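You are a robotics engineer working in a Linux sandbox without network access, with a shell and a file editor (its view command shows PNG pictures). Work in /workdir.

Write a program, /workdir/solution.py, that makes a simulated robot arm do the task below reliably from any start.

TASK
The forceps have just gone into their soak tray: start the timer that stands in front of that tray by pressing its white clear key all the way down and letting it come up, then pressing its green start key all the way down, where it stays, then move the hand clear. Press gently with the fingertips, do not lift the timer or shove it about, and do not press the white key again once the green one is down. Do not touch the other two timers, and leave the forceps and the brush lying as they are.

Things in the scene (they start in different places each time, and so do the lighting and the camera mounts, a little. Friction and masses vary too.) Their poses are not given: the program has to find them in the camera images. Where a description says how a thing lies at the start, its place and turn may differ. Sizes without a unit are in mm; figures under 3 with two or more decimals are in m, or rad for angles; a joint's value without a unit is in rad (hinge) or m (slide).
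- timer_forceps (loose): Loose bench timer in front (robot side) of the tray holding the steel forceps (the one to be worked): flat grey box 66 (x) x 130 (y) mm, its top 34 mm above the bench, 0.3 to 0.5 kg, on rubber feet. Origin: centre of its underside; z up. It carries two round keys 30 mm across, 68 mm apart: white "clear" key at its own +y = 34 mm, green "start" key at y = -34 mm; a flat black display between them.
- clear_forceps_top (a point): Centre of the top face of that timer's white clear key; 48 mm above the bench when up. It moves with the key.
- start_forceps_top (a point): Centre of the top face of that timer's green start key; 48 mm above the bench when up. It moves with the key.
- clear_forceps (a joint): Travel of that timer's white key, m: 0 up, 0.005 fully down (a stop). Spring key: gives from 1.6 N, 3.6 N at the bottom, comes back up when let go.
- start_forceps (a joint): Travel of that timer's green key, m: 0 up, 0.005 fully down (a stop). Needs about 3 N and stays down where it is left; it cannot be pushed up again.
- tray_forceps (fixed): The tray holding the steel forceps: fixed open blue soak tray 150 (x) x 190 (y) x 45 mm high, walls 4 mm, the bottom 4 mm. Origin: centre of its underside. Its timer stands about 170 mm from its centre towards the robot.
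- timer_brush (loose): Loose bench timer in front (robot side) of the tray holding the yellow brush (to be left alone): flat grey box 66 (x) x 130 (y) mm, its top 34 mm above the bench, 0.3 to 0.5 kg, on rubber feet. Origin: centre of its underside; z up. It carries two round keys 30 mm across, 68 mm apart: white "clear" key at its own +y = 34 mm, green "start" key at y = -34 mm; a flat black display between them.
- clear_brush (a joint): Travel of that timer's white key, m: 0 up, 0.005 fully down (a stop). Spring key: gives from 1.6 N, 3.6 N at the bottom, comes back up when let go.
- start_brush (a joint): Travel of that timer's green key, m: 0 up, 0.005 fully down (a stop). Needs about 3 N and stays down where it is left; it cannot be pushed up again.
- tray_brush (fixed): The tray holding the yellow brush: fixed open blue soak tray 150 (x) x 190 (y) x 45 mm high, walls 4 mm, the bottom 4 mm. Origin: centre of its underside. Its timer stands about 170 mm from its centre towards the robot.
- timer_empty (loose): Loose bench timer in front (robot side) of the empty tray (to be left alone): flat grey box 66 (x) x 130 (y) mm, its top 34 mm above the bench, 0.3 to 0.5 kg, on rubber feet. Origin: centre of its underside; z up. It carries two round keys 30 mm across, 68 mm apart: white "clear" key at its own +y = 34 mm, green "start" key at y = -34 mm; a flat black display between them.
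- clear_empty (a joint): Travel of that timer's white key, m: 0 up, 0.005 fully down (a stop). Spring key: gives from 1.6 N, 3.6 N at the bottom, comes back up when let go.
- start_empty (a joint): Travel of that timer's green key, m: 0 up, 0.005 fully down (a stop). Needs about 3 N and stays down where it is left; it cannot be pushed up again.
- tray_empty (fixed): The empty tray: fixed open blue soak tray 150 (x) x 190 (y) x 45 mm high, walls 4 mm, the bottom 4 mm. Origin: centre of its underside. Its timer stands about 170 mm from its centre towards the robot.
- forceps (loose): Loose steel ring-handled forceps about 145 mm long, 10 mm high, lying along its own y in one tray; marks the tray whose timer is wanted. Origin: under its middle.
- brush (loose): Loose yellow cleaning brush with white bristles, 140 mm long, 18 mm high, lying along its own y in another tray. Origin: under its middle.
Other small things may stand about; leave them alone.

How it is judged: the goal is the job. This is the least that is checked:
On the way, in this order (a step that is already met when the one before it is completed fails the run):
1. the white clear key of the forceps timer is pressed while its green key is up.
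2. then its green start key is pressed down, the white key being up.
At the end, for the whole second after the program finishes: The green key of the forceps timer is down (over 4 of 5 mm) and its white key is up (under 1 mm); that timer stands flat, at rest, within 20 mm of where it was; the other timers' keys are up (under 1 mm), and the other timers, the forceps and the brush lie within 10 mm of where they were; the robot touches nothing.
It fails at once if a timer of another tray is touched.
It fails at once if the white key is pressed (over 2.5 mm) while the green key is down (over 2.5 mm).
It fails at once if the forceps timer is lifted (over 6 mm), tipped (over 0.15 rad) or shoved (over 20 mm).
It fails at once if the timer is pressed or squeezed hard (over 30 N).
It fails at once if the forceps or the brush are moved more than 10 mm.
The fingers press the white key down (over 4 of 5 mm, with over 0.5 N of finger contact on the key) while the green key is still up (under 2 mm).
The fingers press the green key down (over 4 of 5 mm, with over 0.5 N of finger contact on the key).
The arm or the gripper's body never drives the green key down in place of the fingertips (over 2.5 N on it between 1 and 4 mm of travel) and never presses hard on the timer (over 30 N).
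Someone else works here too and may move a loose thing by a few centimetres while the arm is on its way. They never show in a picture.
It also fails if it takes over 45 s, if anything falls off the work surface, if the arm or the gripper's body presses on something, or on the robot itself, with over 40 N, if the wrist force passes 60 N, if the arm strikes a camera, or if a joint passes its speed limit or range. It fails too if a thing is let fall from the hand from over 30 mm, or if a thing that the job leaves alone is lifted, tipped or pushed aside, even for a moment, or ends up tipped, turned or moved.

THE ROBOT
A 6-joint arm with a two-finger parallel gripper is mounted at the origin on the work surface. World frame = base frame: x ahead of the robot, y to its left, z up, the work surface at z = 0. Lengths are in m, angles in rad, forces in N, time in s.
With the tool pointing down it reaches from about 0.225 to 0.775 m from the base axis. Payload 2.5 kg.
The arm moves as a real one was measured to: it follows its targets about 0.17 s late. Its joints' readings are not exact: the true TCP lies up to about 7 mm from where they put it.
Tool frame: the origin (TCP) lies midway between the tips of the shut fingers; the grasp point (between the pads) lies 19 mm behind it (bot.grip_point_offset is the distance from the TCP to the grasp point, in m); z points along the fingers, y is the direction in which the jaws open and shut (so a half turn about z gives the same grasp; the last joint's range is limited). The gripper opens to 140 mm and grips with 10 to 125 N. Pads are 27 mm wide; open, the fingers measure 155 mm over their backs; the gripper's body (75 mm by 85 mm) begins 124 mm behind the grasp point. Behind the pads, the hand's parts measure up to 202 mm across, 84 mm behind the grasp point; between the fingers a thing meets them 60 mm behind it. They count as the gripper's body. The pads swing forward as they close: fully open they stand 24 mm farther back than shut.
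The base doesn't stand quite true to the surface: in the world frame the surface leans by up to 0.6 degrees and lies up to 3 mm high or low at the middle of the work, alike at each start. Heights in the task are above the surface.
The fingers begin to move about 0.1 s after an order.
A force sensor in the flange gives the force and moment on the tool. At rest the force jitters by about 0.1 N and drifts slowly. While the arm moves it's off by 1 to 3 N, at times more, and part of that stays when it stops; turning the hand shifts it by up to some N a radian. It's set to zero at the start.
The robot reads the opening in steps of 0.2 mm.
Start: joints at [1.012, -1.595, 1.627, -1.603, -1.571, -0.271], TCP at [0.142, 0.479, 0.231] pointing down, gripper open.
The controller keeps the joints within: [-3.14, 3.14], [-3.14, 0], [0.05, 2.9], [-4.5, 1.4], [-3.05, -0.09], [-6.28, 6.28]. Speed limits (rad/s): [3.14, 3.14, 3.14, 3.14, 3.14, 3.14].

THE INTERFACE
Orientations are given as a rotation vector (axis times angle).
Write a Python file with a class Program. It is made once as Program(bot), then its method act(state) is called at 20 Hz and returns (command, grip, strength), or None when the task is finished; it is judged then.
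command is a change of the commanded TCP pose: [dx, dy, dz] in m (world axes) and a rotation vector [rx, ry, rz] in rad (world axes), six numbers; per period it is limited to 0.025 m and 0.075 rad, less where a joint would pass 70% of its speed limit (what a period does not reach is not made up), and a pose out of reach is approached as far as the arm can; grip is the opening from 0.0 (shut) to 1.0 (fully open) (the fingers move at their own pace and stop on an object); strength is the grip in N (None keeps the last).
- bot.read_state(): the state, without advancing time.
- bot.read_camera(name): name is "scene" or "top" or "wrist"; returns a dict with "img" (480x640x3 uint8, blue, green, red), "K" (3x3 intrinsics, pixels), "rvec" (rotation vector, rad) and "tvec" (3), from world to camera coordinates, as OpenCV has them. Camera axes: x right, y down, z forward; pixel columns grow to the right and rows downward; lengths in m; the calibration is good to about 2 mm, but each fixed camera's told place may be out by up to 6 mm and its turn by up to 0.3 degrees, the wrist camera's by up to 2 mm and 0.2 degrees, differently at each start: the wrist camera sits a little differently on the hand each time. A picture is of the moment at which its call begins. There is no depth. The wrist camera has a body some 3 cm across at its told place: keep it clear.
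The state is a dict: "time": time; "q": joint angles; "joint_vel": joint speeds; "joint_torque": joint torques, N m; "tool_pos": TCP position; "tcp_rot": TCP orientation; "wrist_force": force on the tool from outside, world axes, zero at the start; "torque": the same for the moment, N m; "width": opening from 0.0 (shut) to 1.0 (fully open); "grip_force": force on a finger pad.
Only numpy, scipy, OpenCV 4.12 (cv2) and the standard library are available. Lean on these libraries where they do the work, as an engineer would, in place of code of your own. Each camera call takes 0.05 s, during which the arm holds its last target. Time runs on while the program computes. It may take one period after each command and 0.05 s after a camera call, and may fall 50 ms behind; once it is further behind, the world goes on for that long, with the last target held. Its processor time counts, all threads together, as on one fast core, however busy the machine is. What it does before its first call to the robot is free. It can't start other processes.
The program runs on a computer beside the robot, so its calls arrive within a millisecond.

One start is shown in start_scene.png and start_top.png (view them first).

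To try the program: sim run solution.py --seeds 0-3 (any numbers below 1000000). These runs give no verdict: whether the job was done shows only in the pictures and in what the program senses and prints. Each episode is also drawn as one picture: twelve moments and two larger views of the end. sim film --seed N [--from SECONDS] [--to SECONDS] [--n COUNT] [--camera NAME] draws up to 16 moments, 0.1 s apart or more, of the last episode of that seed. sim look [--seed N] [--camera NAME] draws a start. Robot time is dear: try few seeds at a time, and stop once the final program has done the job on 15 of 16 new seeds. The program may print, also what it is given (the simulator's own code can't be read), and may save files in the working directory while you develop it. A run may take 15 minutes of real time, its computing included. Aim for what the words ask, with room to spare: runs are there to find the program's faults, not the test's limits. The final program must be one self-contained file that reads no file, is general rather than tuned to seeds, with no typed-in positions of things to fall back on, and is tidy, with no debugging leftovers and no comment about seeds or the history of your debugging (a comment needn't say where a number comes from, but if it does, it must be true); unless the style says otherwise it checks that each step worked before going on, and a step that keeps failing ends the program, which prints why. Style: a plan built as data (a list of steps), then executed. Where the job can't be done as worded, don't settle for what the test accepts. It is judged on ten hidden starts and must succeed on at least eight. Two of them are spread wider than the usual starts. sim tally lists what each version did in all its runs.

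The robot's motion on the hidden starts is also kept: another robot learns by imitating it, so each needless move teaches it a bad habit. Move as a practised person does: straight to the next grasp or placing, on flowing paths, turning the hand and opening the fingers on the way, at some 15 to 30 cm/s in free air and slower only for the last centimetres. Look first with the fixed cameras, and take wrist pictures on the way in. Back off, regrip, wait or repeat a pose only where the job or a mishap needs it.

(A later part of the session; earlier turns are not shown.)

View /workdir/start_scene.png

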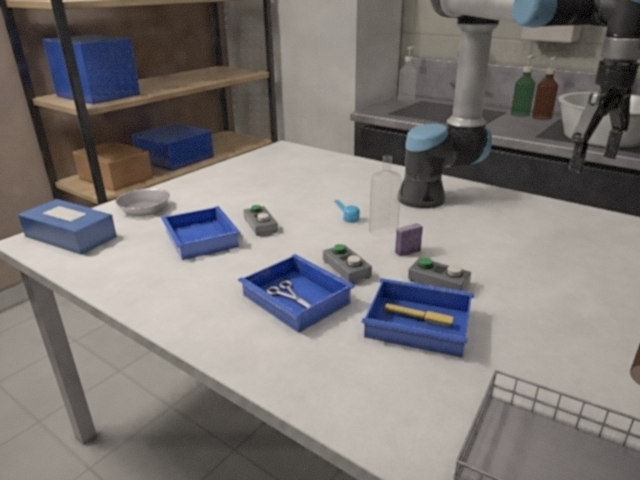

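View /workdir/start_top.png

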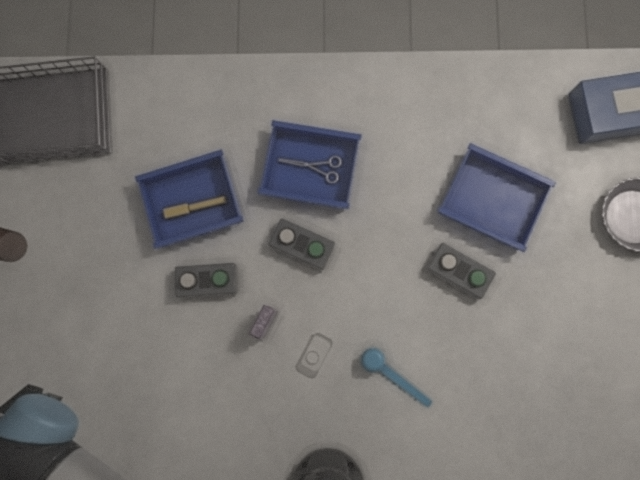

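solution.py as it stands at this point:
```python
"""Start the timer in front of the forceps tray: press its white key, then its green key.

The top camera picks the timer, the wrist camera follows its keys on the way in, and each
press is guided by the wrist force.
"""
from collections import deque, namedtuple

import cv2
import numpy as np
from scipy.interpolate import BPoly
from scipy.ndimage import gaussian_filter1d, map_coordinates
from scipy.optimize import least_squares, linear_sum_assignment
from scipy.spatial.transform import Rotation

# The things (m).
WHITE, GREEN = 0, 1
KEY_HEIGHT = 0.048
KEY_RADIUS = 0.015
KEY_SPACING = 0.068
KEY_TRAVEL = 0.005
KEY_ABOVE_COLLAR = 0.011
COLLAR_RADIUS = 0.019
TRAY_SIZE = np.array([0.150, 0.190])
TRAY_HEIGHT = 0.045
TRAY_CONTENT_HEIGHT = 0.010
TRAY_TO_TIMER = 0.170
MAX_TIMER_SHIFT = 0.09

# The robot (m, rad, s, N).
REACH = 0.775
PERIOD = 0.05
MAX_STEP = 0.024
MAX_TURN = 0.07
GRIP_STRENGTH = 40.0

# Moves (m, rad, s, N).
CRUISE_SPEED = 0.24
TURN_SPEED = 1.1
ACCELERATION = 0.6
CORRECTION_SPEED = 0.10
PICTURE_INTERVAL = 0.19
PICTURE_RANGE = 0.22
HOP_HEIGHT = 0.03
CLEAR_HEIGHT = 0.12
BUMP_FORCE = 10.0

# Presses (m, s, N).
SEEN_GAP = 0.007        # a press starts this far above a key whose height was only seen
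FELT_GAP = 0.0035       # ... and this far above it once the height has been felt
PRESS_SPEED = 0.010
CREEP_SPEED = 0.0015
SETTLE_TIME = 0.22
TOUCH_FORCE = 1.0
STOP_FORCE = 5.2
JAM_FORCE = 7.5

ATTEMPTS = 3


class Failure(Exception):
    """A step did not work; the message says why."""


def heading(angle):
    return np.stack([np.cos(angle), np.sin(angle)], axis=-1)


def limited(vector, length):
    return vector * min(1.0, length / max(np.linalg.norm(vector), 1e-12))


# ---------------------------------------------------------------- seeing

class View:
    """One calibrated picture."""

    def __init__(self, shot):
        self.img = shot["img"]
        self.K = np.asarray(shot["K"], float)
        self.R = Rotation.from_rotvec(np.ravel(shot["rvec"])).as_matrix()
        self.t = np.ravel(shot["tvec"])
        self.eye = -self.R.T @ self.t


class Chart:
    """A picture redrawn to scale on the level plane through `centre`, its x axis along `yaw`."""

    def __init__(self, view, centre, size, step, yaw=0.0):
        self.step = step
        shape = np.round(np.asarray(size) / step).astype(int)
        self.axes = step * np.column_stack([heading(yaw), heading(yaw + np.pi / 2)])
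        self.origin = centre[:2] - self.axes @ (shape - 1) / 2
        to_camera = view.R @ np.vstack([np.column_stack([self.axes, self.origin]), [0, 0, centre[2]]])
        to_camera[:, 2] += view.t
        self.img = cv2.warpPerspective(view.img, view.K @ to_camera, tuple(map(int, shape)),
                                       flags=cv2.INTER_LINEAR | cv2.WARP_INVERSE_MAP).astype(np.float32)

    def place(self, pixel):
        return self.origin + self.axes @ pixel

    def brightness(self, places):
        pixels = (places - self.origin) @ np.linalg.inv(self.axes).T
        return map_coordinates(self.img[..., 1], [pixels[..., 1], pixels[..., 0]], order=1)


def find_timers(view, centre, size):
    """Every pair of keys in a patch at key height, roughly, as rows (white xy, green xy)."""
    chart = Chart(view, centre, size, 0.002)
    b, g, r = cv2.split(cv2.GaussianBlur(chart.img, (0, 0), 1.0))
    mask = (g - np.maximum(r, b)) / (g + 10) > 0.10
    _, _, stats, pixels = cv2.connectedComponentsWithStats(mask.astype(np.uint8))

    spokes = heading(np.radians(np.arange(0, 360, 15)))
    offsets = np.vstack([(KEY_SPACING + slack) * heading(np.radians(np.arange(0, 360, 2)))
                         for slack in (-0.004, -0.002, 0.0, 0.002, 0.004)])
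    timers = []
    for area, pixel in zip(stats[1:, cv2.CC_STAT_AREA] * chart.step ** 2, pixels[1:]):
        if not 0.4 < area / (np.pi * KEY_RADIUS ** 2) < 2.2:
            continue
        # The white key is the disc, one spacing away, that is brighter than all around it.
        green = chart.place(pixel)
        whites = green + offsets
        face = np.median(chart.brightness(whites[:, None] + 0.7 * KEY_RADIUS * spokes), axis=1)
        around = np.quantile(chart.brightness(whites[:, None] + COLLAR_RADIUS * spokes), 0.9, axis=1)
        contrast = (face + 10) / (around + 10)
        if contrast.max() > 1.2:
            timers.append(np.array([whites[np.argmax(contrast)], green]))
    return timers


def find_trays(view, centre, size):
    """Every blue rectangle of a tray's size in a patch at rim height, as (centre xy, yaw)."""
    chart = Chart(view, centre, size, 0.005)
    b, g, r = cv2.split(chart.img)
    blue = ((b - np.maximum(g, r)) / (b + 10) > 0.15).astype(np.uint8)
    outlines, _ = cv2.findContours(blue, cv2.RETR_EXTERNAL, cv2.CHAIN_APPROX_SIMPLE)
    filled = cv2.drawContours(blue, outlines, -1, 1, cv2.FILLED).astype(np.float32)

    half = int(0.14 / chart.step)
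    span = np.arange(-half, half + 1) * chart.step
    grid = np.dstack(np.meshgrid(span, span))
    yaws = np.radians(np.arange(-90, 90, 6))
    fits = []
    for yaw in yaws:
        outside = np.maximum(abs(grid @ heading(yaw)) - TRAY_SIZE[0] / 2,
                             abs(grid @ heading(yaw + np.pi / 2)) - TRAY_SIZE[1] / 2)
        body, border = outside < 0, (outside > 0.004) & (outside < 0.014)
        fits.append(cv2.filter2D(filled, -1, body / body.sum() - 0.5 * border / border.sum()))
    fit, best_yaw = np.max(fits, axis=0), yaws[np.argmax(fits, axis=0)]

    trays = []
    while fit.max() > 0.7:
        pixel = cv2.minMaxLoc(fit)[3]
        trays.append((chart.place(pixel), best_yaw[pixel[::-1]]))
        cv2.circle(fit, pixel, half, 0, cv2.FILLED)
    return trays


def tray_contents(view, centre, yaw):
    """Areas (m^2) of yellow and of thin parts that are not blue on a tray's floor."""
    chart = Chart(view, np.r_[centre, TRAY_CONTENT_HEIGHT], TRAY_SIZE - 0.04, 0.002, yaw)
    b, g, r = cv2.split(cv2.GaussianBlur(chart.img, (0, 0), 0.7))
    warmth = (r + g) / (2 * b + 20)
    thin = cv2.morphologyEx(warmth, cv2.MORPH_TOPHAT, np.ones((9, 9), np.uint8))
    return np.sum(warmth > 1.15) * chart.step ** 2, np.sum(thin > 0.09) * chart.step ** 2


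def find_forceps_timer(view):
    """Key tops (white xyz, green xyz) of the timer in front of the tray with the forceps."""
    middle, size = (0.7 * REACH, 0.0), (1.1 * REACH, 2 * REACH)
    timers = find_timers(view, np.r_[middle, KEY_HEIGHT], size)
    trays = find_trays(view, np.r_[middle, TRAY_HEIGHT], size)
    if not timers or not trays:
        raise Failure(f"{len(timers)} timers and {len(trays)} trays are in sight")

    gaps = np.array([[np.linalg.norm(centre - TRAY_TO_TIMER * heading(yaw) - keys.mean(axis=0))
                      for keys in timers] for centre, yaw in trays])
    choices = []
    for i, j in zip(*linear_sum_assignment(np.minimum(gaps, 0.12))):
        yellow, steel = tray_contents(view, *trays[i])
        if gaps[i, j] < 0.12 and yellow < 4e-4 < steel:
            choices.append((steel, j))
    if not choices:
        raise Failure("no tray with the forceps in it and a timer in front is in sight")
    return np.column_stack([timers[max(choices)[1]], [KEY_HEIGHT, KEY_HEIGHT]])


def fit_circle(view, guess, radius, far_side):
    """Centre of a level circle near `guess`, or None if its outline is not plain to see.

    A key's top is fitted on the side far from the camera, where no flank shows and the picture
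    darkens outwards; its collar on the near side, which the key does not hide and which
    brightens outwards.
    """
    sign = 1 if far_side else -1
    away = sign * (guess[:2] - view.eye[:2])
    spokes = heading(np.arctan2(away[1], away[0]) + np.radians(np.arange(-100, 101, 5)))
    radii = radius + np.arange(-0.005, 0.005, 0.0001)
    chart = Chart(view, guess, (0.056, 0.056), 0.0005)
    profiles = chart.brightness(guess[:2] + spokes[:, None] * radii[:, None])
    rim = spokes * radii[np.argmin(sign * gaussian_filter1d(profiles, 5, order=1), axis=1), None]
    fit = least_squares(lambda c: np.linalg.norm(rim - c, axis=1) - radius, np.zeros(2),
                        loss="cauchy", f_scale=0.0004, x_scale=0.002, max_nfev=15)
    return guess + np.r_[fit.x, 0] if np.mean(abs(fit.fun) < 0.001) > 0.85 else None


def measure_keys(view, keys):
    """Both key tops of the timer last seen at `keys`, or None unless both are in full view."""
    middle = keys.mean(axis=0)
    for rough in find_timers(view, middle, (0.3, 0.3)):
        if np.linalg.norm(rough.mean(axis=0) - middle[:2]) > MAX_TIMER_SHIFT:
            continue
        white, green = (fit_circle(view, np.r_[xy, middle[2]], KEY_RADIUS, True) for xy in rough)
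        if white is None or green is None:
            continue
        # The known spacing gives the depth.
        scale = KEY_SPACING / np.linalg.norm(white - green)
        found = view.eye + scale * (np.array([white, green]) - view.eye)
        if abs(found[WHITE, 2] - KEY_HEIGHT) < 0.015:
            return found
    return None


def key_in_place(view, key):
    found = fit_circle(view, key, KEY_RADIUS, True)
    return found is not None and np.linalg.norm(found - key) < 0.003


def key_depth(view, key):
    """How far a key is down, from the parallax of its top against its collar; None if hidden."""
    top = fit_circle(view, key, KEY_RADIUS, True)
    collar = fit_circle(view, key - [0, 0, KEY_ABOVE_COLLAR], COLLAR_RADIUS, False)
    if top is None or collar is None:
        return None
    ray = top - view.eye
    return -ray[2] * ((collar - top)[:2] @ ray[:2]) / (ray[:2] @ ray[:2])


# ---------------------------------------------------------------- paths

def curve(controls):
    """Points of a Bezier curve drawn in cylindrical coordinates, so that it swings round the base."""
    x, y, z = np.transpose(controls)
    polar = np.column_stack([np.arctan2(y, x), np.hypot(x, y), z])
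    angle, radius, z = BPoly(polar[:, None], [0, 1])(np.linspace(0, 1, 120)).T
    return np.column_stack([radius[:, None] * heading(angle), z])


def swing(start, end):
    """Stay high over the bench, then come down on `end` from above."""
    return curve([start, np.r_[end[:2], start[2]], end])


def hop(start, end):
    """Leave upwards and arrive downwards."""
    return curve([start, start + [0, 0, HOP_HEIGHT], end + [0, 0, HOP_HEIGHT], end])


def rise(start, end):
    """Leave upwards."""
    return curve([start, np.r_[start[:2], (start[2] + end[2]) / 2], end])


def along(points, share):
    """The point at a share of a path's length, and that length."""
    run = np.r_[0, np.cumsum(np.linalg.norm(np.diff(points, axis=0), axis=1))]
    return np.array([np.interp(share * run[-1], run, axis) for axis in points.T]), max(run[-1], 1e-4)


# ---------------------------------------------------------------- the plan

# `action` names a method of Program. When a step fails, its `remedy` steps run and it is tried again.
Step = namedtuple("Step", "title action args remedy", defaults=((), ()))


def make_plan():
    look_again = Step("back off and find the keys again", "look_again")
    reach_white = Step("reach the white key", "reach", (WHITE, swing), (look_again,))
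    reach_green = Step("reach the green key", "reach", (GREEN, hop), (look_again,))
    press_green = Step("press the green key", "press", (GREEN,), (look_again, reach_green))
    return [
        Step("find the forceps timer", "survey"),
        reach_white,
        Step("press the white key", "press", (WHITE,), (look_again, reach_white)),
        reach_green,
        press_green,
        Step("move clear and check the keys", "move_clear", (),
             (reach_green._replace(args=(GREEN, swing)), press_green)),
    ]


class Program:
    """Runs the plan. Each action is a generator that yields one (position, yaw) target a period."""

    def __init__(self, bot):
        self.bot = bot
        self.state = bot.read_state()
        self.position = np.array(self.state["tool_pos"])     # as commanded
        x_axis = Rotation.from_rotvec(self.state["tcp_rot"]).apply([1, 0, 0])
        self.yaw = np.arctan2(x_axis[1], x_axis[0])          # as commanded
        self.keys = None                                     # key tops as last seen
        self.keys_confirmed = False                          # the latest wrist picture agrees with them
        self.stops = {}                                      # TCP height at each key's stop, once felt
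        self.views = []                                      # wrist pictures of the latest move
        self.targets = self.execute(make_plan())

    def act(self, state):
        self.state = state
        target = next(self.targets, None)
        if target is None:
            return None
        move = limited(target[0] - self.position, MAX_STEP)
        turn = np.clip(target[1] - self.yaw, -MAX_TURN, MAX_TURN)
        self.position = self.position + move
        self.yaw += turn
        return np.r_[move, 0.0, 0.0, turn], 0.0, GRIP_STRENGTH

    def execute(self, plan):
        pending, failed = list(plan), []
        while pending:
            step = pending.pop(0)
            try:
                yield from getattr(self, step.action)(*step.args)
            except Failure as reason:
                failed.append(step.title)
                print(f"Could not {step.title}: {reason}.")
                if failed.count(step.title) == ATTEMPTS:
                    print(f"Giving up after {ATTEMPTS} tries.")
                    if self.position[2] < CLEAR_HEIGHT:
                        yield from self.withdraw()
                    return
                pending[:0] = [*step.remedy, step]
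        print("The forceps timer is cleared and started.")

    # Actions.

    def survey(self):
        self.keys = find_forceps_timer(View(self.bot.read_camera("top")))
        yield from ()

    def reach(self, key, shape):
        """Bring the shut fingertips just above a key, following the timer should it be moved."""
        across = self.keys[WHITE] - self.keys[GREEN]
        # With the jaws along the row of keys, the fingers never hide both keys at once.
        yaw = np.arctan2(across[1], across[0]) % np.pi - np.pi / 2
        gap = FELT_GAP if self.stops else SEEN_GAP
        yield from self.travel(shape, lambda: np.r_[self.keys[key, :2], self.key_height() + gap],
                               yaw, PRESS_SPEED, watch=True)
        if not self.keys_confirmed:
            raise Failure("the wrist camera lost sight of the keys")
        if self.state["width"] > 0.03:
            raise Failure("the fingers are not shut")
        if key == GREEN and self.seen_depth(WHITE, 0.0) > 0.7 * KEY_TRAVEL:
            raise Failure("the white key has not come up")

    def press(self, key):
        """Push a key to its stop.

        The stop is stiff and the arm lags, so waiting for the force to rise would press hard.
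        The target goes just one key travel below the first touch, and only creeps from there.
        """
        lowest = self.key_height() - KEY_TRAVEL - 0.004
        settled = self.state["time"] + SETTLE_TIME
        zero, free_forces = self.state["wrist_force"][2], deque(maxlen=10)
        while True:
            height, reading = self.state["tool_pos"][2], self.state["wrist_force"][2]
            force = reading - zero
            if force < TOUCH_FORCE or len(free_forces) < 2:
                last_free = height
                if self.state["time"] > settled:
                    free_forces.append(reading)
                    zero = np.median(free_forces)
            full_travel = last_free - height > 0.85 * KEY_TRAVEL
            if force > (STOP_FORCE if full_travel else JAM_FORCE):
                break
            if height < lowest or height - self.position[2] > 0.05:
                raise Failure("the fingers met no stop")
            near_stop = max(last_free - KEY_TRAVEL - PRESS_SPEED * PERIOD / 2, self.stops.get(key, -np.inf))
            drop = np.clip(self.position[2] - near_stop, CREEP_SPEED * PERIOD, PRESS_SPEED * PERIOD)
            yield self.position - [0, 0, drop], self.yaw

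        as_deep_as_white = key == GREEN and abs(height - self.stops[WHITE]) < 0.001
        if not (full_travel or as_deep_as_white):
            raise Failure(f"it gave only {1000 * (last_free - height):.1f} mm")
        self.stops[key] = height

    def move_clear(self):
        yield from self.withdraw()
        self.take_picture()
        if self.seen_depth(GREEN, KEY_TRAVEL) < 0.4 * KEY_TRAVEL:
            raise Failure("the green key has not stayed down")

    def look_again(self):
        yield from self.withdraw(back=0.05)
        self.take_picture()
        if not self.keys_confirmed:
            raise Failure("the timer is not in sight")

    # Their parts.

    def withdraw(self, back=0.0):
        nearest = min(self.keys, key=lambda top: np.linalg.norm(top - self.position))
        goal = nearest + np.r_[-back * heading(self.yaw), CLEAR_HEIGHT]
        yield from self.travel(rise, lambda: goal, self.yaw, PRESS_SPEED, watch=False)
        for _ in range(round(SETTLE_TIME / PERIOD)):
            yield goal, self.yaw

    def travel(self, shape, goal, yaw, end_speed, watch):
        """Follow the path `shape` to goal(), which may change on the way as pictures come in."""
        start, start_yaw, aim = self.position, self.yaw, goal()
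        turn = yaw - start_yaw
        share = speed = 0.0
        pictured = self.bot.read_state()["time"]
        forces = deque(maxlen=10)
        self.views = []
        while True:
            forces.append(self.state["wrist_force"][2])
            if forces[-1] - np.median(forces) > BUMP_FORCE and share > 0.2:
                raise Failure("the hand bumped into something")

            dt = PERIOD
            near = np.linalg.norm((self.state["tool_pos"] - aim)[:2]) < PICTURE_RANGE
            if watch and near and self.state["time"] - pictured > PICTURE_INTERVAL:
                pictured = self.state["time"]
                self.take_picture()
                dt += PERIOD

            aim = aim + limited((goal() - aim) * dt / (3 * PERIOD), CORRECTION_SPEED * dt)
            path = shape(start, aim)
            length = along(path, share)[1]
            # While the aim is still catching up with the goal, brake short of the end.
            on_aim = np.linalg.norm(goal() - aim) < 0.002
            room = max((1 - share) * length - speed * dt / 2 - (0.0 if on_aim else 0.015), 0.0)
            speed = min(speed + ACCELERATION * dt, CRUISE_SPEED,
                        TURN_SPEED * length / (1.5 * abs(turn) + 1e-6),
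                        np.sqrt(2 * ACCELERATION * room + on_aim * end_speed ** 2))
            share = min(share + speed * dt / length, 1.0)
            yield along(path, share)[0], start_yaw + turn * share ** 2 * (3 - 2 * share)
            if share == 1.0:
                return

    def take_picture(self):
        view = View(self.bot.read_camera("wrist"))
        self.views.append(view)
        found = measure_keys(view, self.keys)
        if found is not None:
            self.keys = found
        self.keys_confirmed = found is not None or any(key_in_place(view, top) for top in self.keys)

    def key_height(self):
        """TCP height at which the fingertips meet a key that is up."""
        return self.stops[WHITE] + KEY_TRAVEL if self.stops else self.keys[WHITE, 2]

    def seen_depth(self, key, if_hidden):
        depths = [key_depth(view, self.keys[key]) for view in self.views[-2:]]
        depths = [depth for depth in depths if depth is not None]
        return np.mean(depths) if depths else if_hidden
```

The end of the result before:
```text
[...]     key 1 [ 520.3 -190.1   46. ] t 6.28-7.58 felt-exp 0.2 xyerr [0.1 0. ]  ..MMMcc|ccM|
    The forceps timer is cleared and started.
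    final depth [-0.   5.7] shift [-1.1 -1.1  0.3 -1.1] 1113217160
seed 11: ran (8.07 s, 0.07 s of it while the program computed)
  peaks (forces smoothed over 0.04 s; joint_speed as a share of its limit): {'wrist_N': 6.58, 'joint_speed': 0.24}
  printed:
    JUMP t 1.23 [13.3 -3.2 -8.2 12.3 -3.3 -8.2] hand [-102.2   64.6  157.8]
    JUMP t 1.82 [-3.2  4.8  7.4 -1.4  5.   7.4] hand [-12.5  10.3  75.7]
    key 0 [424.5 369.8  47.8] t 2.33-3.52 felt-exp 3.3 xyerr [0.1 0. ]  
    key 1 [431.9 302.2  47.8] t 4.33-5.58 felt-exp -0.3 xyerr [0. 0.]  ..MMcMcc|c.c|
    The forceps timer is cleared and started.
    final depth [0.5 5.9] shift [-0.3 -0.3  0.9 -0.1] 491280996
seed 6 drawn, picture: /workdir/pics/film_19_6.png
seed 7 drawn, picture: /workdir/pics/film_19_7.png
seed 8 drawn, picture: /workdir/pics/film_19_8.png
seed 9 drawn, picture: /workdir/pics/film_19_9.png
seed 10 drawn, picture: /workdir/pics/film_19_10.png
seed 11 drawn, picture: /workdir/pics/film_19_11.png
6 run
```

```bash
cd /workdir; cat > t5.py <<'E'
from solution import *
import pickle
im=[]
for f,ix in(('3777360250',range(2,8)),('491280996',range(1,7))):
    _,a=pickle.load(open(f'data/r_{f}.pkl','rb'))
    for i in ix:
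        st,sh,k=a[i];v=View(sh);m=v.img.copy()
        for T in find_timers(v,k.mean(0),(.3,.3)):
            for xy in T:
                p=v.K@(v.R@np.r_[xy,k[0,2]]+v.t);ok=fit_circle(v,np.r_[xy,k[0,2]],.015,True) is not None
                cv2.circle(m,tuple((p[:2]/p[2]).astype(int)),3,(255,0,0) if ok else (0,0,255),-1)
        im.append(m)
cv2.imwrite('m.png',np.vstack([np.hstack(im[i:i+3]) for i in range(0,12,3)]))
E
python3 t5.py
```

View /workdir/m.png

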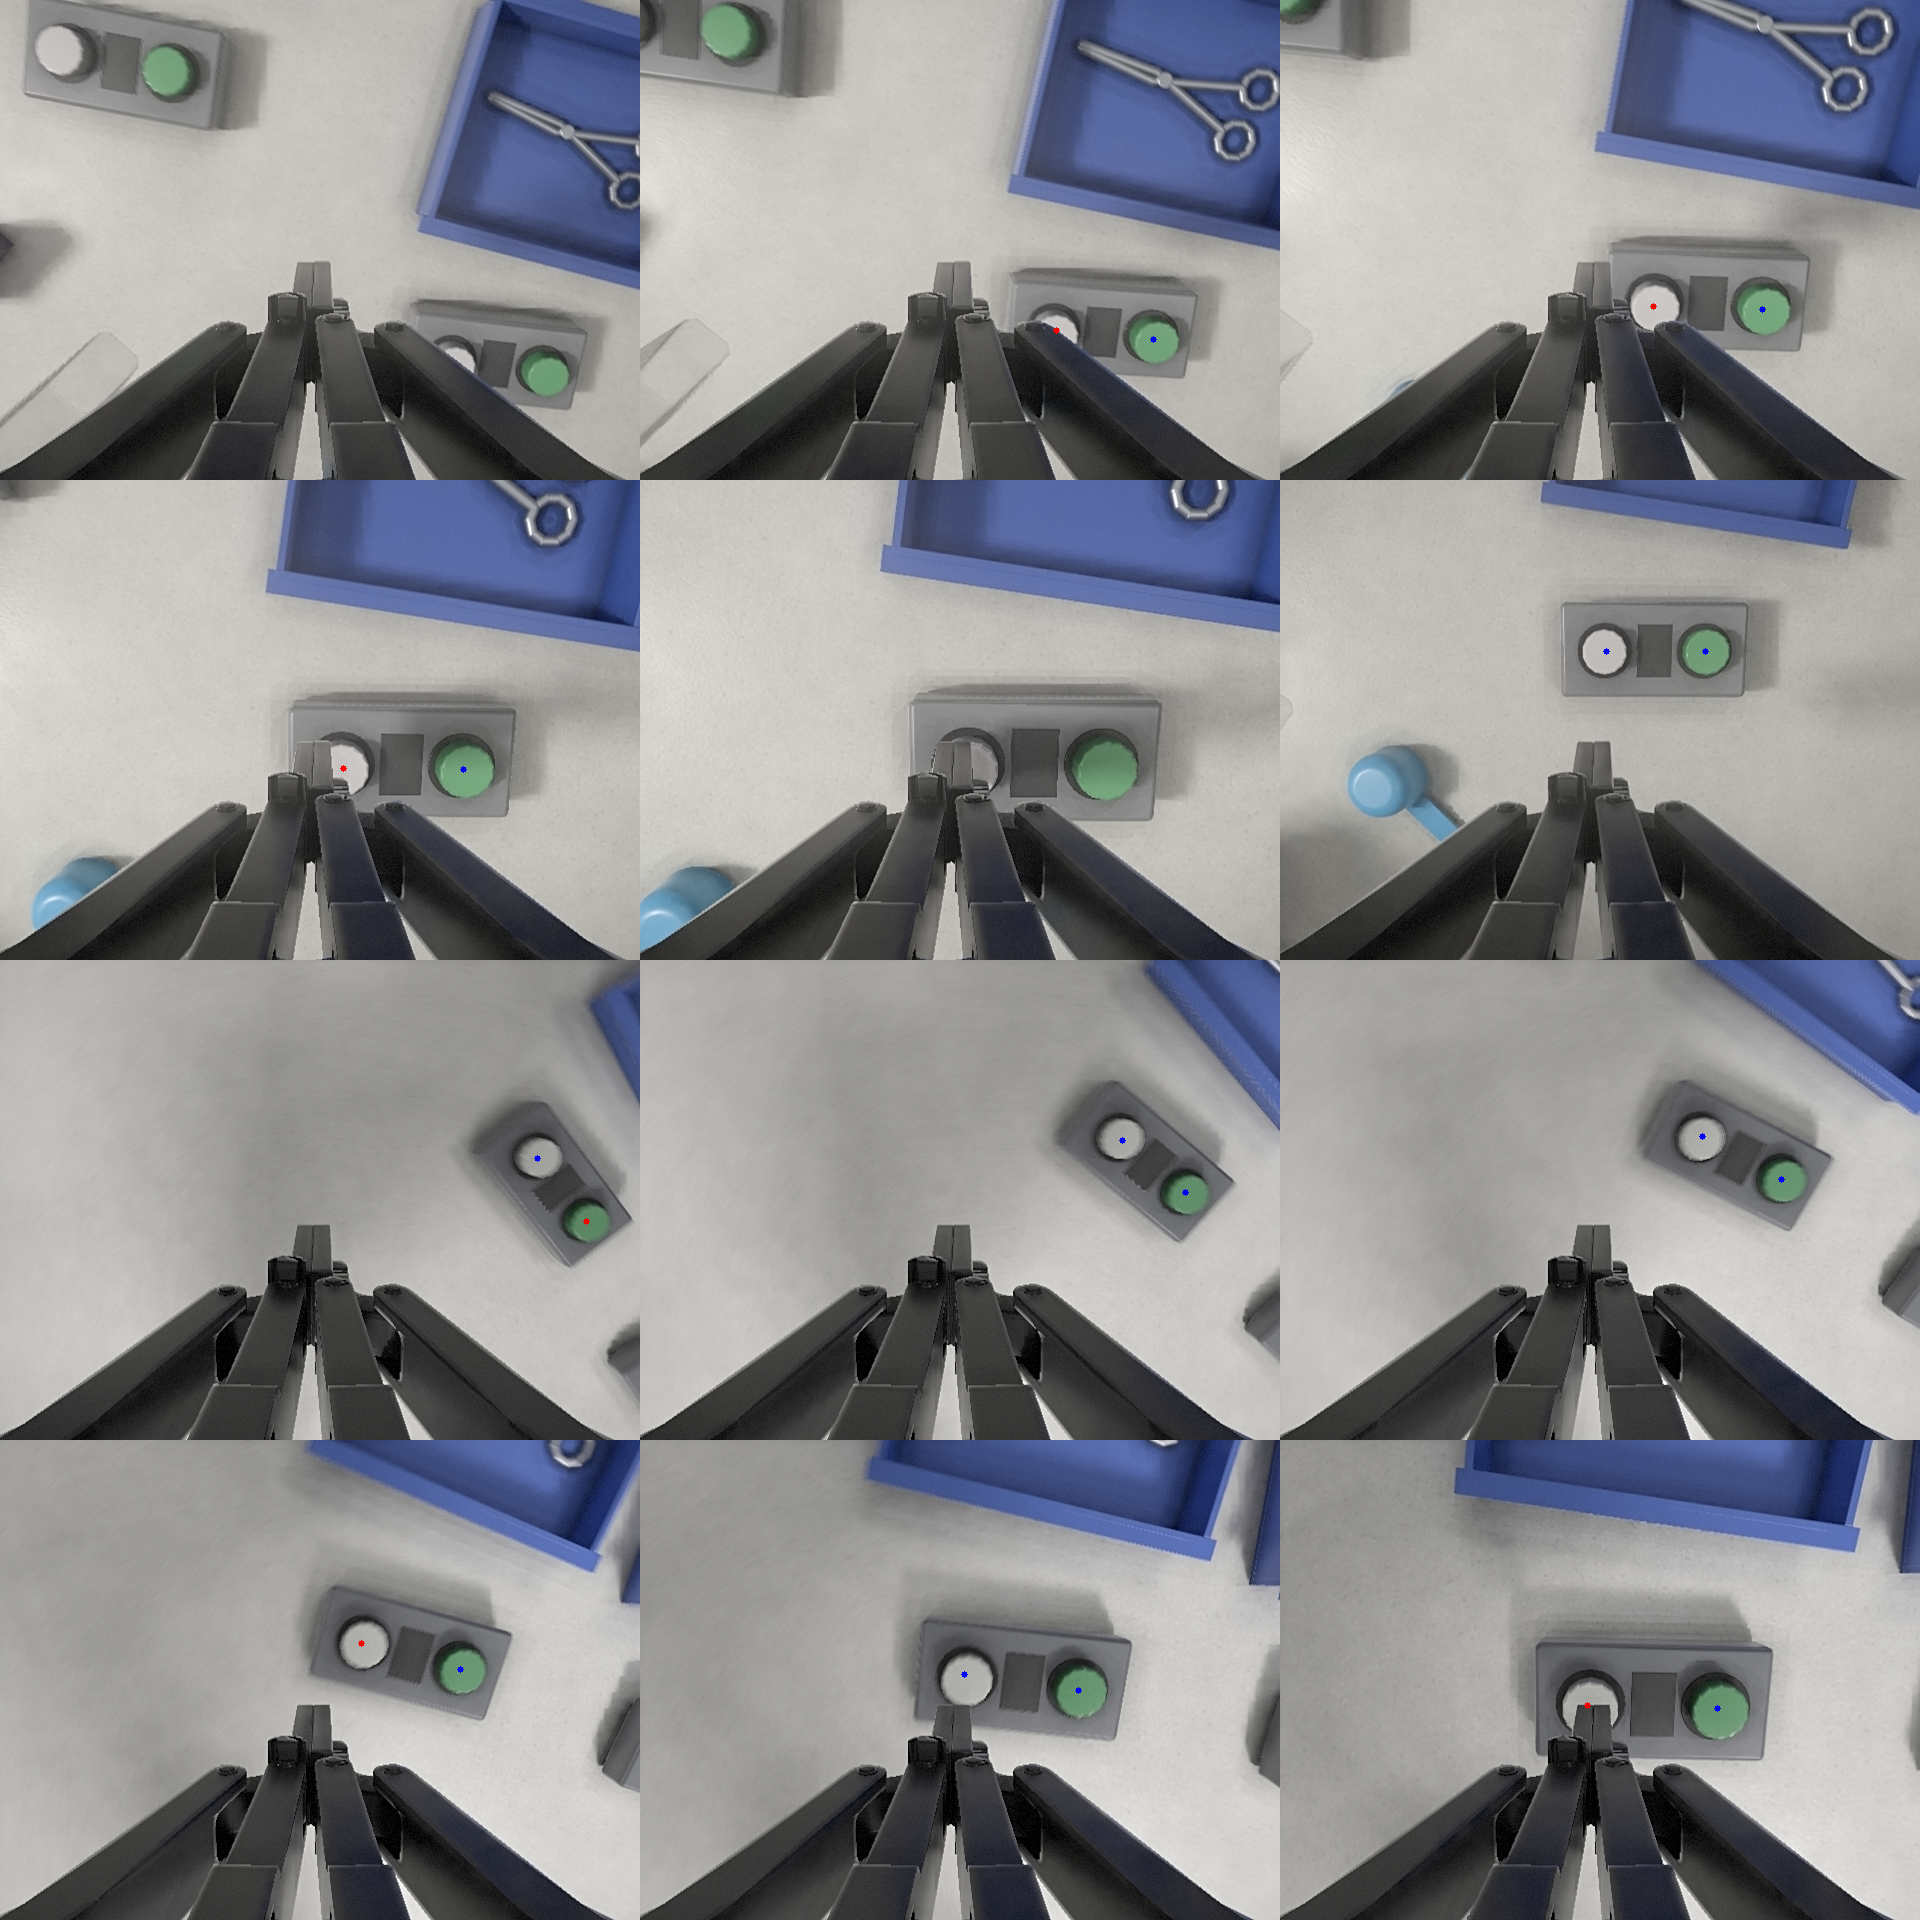

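```bash
cd /workdir; python3 - <<'E'
s=open('solution.py').read()
def rep(a,b):
    global s
    assert s.count(a)==1,a
    s=s.replace(a,b)
a,b=s.index("    chart = Chart(view, guess, (0.056"),s.index("def key_in_place")
s=s[:a]+'''    chart = Chart(view, guess, (0.06, 0.06), 0.0005)
    centre = guess[:2]
    for _ in range(2):
        profiles = chart.brightness(centre + spokes[:, None] * radii[:, None])
        rim = spokes * radii[np.argmin(sign * gaussian_filter1d(profiles, 5, order=1), axis=1), None]
        fit = least_squares(lambda c: np.linalg.norm(rim - c, axis=1) - radius, np.zeros(2),
                            loss="cauchy", f_scale=0.0004, x_scale=0.002, max_nfev=12)
        centre = centre + fit.x
    return np.r_[centre, guess[2]] if np.mean(abs(fit.fun) < 0.001) > 0.85 else None


def measure_keys(view, keys):
    """Find again the key tops last seen at `keys`, on the same level.

    Returns them (None if out of sight) and whether both were in full view.
    """
    middle = keys.mean(axis=0)
    for rough in find_timers(view, middle, (0.3, 0.3)):
        rough = np.column_stack([rough, keys[:, 2]])
        shift = rough - keys
        twist = np.linalg.norm(shift[WHITE] - shift[GREEN]) / KEY_SPACING
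        if np.linalg.norm(shift.mean(axis=0)) > MAX_TIMER_SHIFT or twist > MAX_TIMER_TWIST:
            continue
        white, green = (fit_circle(view, top, KEY_RADIUS, True) for top in rough)
        if green is None:
            continue
        if white is not None:
            return np.array([white, green]), True
        # A partly hidden white key is believed only if it shows that the timer has clearly turned.
        return (rough + green - rough[GREEN] if twist > 0.12 else keys + green - keys[GREEN]), False
    return None, False


def height_from_spacing(view, keys):
    """The level on which the lines of sight to both keys lie the known spacing apart."""
    scale = KEY_SPACING / np.linalg.norm(keys[WHITE] - keys[GREEN])
    return view.eye[2] + scale * (keys[WHITE, 2] - view.eye[2])


'''+s[b:]
rep("MAX_TIMER_SHIFT = 0.09\n","MAX_TIMER_SHIFT = 0.09\nMAX_TIMER_TWIST = 0.7\n")
rep("# The things (m).","# The things (m, rad).")
rep('''        found = measure_keys(view, self.keys)
        if found is not None:
            self.keys = found
''','''        found, in_full_view = measure_keys(view, self.keys)
        if in_full_view and GREEN not in self.stops:
            self.heights.append(height_from_spacing(view, found))
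        if found is not None:
            self.keys = view.slide(found, statistics.median_high(self.heights))
''')
rep("from collections","import statistics\nfrom collections")
rep('''        self.eye = -self.R.T @ self.t
''','''        self.eye = -self.R.T @ self.t

    def slide(self, points, z):
        """Move points along their lines of sight to the level z."""
        rays = points - self.eye
        return self.eye + rays * (z - self.eye[2]) / rays[:, 2:]
''')
rep("        self.stops = {}   ","        self.heights = [KEY_HEIGHT]                          # estimates of the keys' height\n        self.stops = {}   ")
rep(" or height - self.position[2] > 0.05","")
rep("SEEN_GAP = 0.007 ","SEEN_GAP = 0.0075")
a,b=s.index("    reach_green = Step("),s.index("class Program")
s=s[:a]+'''    reach_green = Step("reach the green key", "reach", (GREEN, swing), (look_again,))
    press_green = Step("press the green key", "press", (GREEN,), (look_again, reach_green))
    return [
        Step("find the forceps timer", "survey"),
        reach_white,
        Step("press the white key", "press", (WHITE,), (look_again, reach_white)),
        Step("let it up and hop to the green key", "reach", (GREEN, hop), (look_again,)),
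        press_green,
        Step("move clear and check the green key", "move_clear", (), (reach_green, press_green)),
    ]


'''+s[b:]
rep('''    return curve([start, start + [0, 0, HOP_HEIGHT], end + [0, 0, HOP_HEIGHT], end])''','''    top = end[2] + HOP_HEIGHT
    return curve([start, np.r_[start[:2], max(start[2], top)], np.r_[end[:2], top], end])''')
rep("HOP_HEIGHT = 0.03","HOP_HEIGHT = 0.026")
open('solution.py','w').write(s)
E
cat > t6.py <<'E'
from solution import *
import pickle,glob,time
np.set_printoptions(precision=1,suppress=True,linewidth=170)
rng=np.random.default_rng(0);T=[]
for f in sorted(glob.glob('data/r_*')):
    _,a=pickle.load(open(f,'rb'));k=a[-2][2];o=[]
    for st,sh,_ in a:
        m=k.mean(0);g=m+Rotation.from_rotvec([0,0,rng.choice([-.3,.3])]).apply(k-m)+np.r_[.045*heading(rng.uniform(0,7)),0]
        t=time.process_time();r,full=measure_keys(View(sh),g);T.append(time.process_time()-t)
        o.append('  -  ' if r is None else '%4.1f%s'%(abs(r-k).max()*1e3,'F' if full else 'p'))
    print(*o)
print(max(T))
E
python3 t6.py
# disturbance rehearsal: the first look is wrong by centimetres and the wrist camera is blind until late
cat solution.py wrap.txt > dev2.py; cat >> dev2.py <<'E'
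_Q=Program
class Program(_Q):
    def survey(s):
        yield from super().survey()
        rng=np.random.default_rng(zlib.crc32(s.keys.tobytes()));m=s.keys.mean(0);d=np.r_[.04*heading(rng.uniform(0,6.3)),0];r=rng.uniform(-.25,.25)
        s.keys=m+d+Rotation.from_rotvec([0,0,r]).apply(s.keys-m);s.blind=rng.choice([.3,.15,.11]);print('fake',d*1e3,round(r,2),s.blind)
    def take_picture(s):
        if s.state['tool_pos'][2]<s.blind:s.blind=1
        if s.blind==1:super().take_picture()
        else:s.bot.read_camera('wrist')
E
sim run dev2.py --seeds 9-14 | grep -v '^        \['
```

```text
  -     -    1.1F  0.7F  0.4F  0.5p   -     -     -    0.2F  0.9F
  -     -    2.3F  1.5F  1.0F  1.3p   -     -     -    0.3F  0.6F
  -     -    0.7F  0.4F  0.3F  0.6p   -     -    2.1p  0.1F  0.6F
  -     -    0.7F  0.6F  0.4F  2.1p   -     -    2.9p  0.2F  0.9F
  -     -    2.1F  1.4F  0.9F  2.7p  2.4p   -    2.1p  0.3F  0.8F
  -    0.8F  0.9F  0.6F  0.6F  0.4F  2.0p   -     -     -    1.4F
  -     -    0.5F  0.5F  0.4F  0.3F   -     -     -    0.1F  1.2F
  -     -     -    3.5p  4.1p  2.6p   -    0.9F  0.8F  0.5F  0.1F  2.1p   -     -     -    0.9F
  -    1.8F  1.2F  0.7F  0.4F  0.5F  1.5p   -    1.6p  0.0F  1.4F
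  -    4.5F  4.0F  1.7p  3.1p  0.6F  0.9p  3.0p   -    3.7p   -    1.0F
  -     -    0.7F  0.4F  0.1F  4.0p   -     -     -     -    1.6F
  -    1.4F  0.9F  0.4F  0.3F  0.6F  2.3p  1.0p   -    1.6p  0.0F  1.4F
0.015978943999999995
seed 9: ran (12.84 s, 0.09 s of it while the program computed)
  peaks (forces smoothed over 0.04 s; joint_speed as a share of its limit): {'wrist_N': 6.36, 'joint_speed': 0.19}
  printed:
    fake [ -9.5 -38.9   0. ] 0.11 0.15
    JUMP t 4.04 [ 2.4 29.4 -0.   2.4 29.4 -0. ] hand [42.2 65.  94.9]
    JUMP t 4.24 [9.9 1.3 0.  0.1 0.9 0. ] hand [19.3  5.7 69.5]
    key 0 [ 394.  -240.9   48. ] t 4.74-6.14 felt-exp 3.1 xyerr [-0.  -0.2]  
    Could not let it up and hop to the green key: the wrist camera lost sight of the keys.
    key 1 [ 405.4 -305.8   47.2] t 9.09-10.34 felt-exp 0.2 xyerr [ 0.  -0.1]  MMMM|cM.MMMMc|
    The forceps timer is cleared and started.
    final depth [-0.4  5.4] shift [-2.8  1.4  0.7 -0.2] 3777360250
seed 10: ran (10.12 s, 0.07 s of it while the program computed)
  peaks (forces smoothed over 0.04 s; joint_speed as a share of its limit): {'wrist_N': 7.06, 'joint_speed': 0.31}
  printed:
    fake [-25.3  31.    0. ] -0.25 0.3
    JUMP t 3.23 [ 21.4 -29.    1.8  38.7 -30.5   1.8] hand [  7.9  83.5 105.1]
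    key 0 [ 518.6 -121.6   48.1] t 3.98-5.58 felt-exp 2.1 xyerr [0. 0.]  
    key 1 [ 521.1 -190.    48. ] t 6.38-7.62 felt-exp 0.2 xyerr [0.1 0. ]  ...MMMM|ccM|
    The forceps timer is cleared and started.
    final depth [0.9 6.4] shift [-1.  -1.5  0.2 -1.4] 1113217160
seed 11: ran (8.62 s, 0.07 s of it while the program computed)
  peaks (forces smoothed over 0.04 s; joint_speed as a share of its limit): {'wrist_N': 6.24, 'joint_speed': 0.27}
  printed:
    fake [-28.9  27.6   0. ] 0.09 0.11
    JUMP t 1.82 [ 40.7 -23.1  -0.   34.7 -23.9  -0. ] hand [-3.   2.4 41.3]
    key 0 [424.6 370.7  49. ] t 2.58-4.08 felt-exp 2.1 xyerr [-0.2  0.1]  
    key 1 [431.9 302.9  49. ] t 4.88-6.12 felt-exp -0.3 xyerr [0.1 0. ]  MMMM|c.c|
    The forceps timer is cleared and started.
    final depth [1.4 7.1] shift [-0.1 -1.5  1.2 -0.7] 491280996
seed 12: ran (11.33 s, 0.08 s of it while the program computed)
  peaks (forces smoothed over 0.04 s; joint_speed as a share of its limit): {'wrist_N': 6.55, 'joint_speed': 0.26}
  printed:
    fake [ 25.8 -30.6   0. ] -0.24 0.3
    JUMP t 3.78 [-26.3  26.4   6.3 -11.4  23.5   6.3] hand [ 51.9 156.9 121.3]
    key 0 [ 453.9 -253.2   52.3] t 4.88-6.83 felt-exp -1.5 xyerr [ 0.  -0.1]  
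    key 1 [ 457.4 -321.1   52.3] t 7.63-8.83 felt-exp 0.3 xyerr [ 0.  -0.1]  .MMMMMM|ccM|
    The forceps timer is cleared and started.
    final depth [2.7 8.9] shift [-0.8 -1.4  0.7 -1. ] 729536394
seed 13: ran (10.42 s, 0.07 s of it while the program computed)
  peaks (forces smoothed over 0.04 s; joint_speed as a share of its limit): {'wrist_N': 6.92, 'joint_speed': 0.25}
  printed:
    fake [-35.   19.4   0. ] -0.19 0.15
    JUMP t 3.47 [ 29.5 -23.5   5.2  42.3 -25.2   5.2] hand [ 17.3  80.1 101.3]
    key 0 [ 512.8 -172.4   51. ] t 4.22-5.87 felt-exp -0.6 xyerr [-0.1 -0. ]  
    key 1 [ 509.9 -240.7   49. ] t 6.67-7.92 felt-exp 0.3 xyerr [0.1 0. ]  MMMM|ccM|
    The forceps timer is cleared and started.
    final depth [0.4 6.8] shift [-0.7 -1.4  0.3 -1.7] 3213554319
seed 14: ran (9.54 s, 0.09 s of it while the program computed)
  peaks (forces smoothed over 0.04 s; joint_speed as a share of its limit): {'wrist_N': 7.39, 'joint_speed': 0.19}
  printed:
    fake [37.8 13.1  0. ] 0.03 0.15
    JUMP t 2.69 [-32.4 -19.3  -0.  -32.4 -19.3  -0. ] hand [-8.7 40.1 88.1]
    key 0 [462.3  70.9  48. ] t 3.44-4.84 felt-exp 2.2 xyerr [0.2 0. ]  
    key 1 [487.4   7.8  48. ] t 5.64-7.04 felt-exp -0.1 xyerr [ 0.  -0.1]  MMcM|MMM|
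    The forceps timer is cleared and started.
    final depth [1.2 7.9] shift [ 1.7  0.   1.2 -0.1] 2814941877
seed 9 drawn, picture: /workdir/pics/film_25_9.png
seed 10 drawn, picture: /workdir/pics/film_25_10.png
seed 11 drawn, picture: /workdir/pics/film_25_11.png
seed 12 drawn, picture: /workdir/pics/film_25_12.png
seed 13 drawn, picture: /workdir/pics/film_25_13.png
seed 14 drawn, picture: /workdir/pics/film_25_14.png
6 run
```

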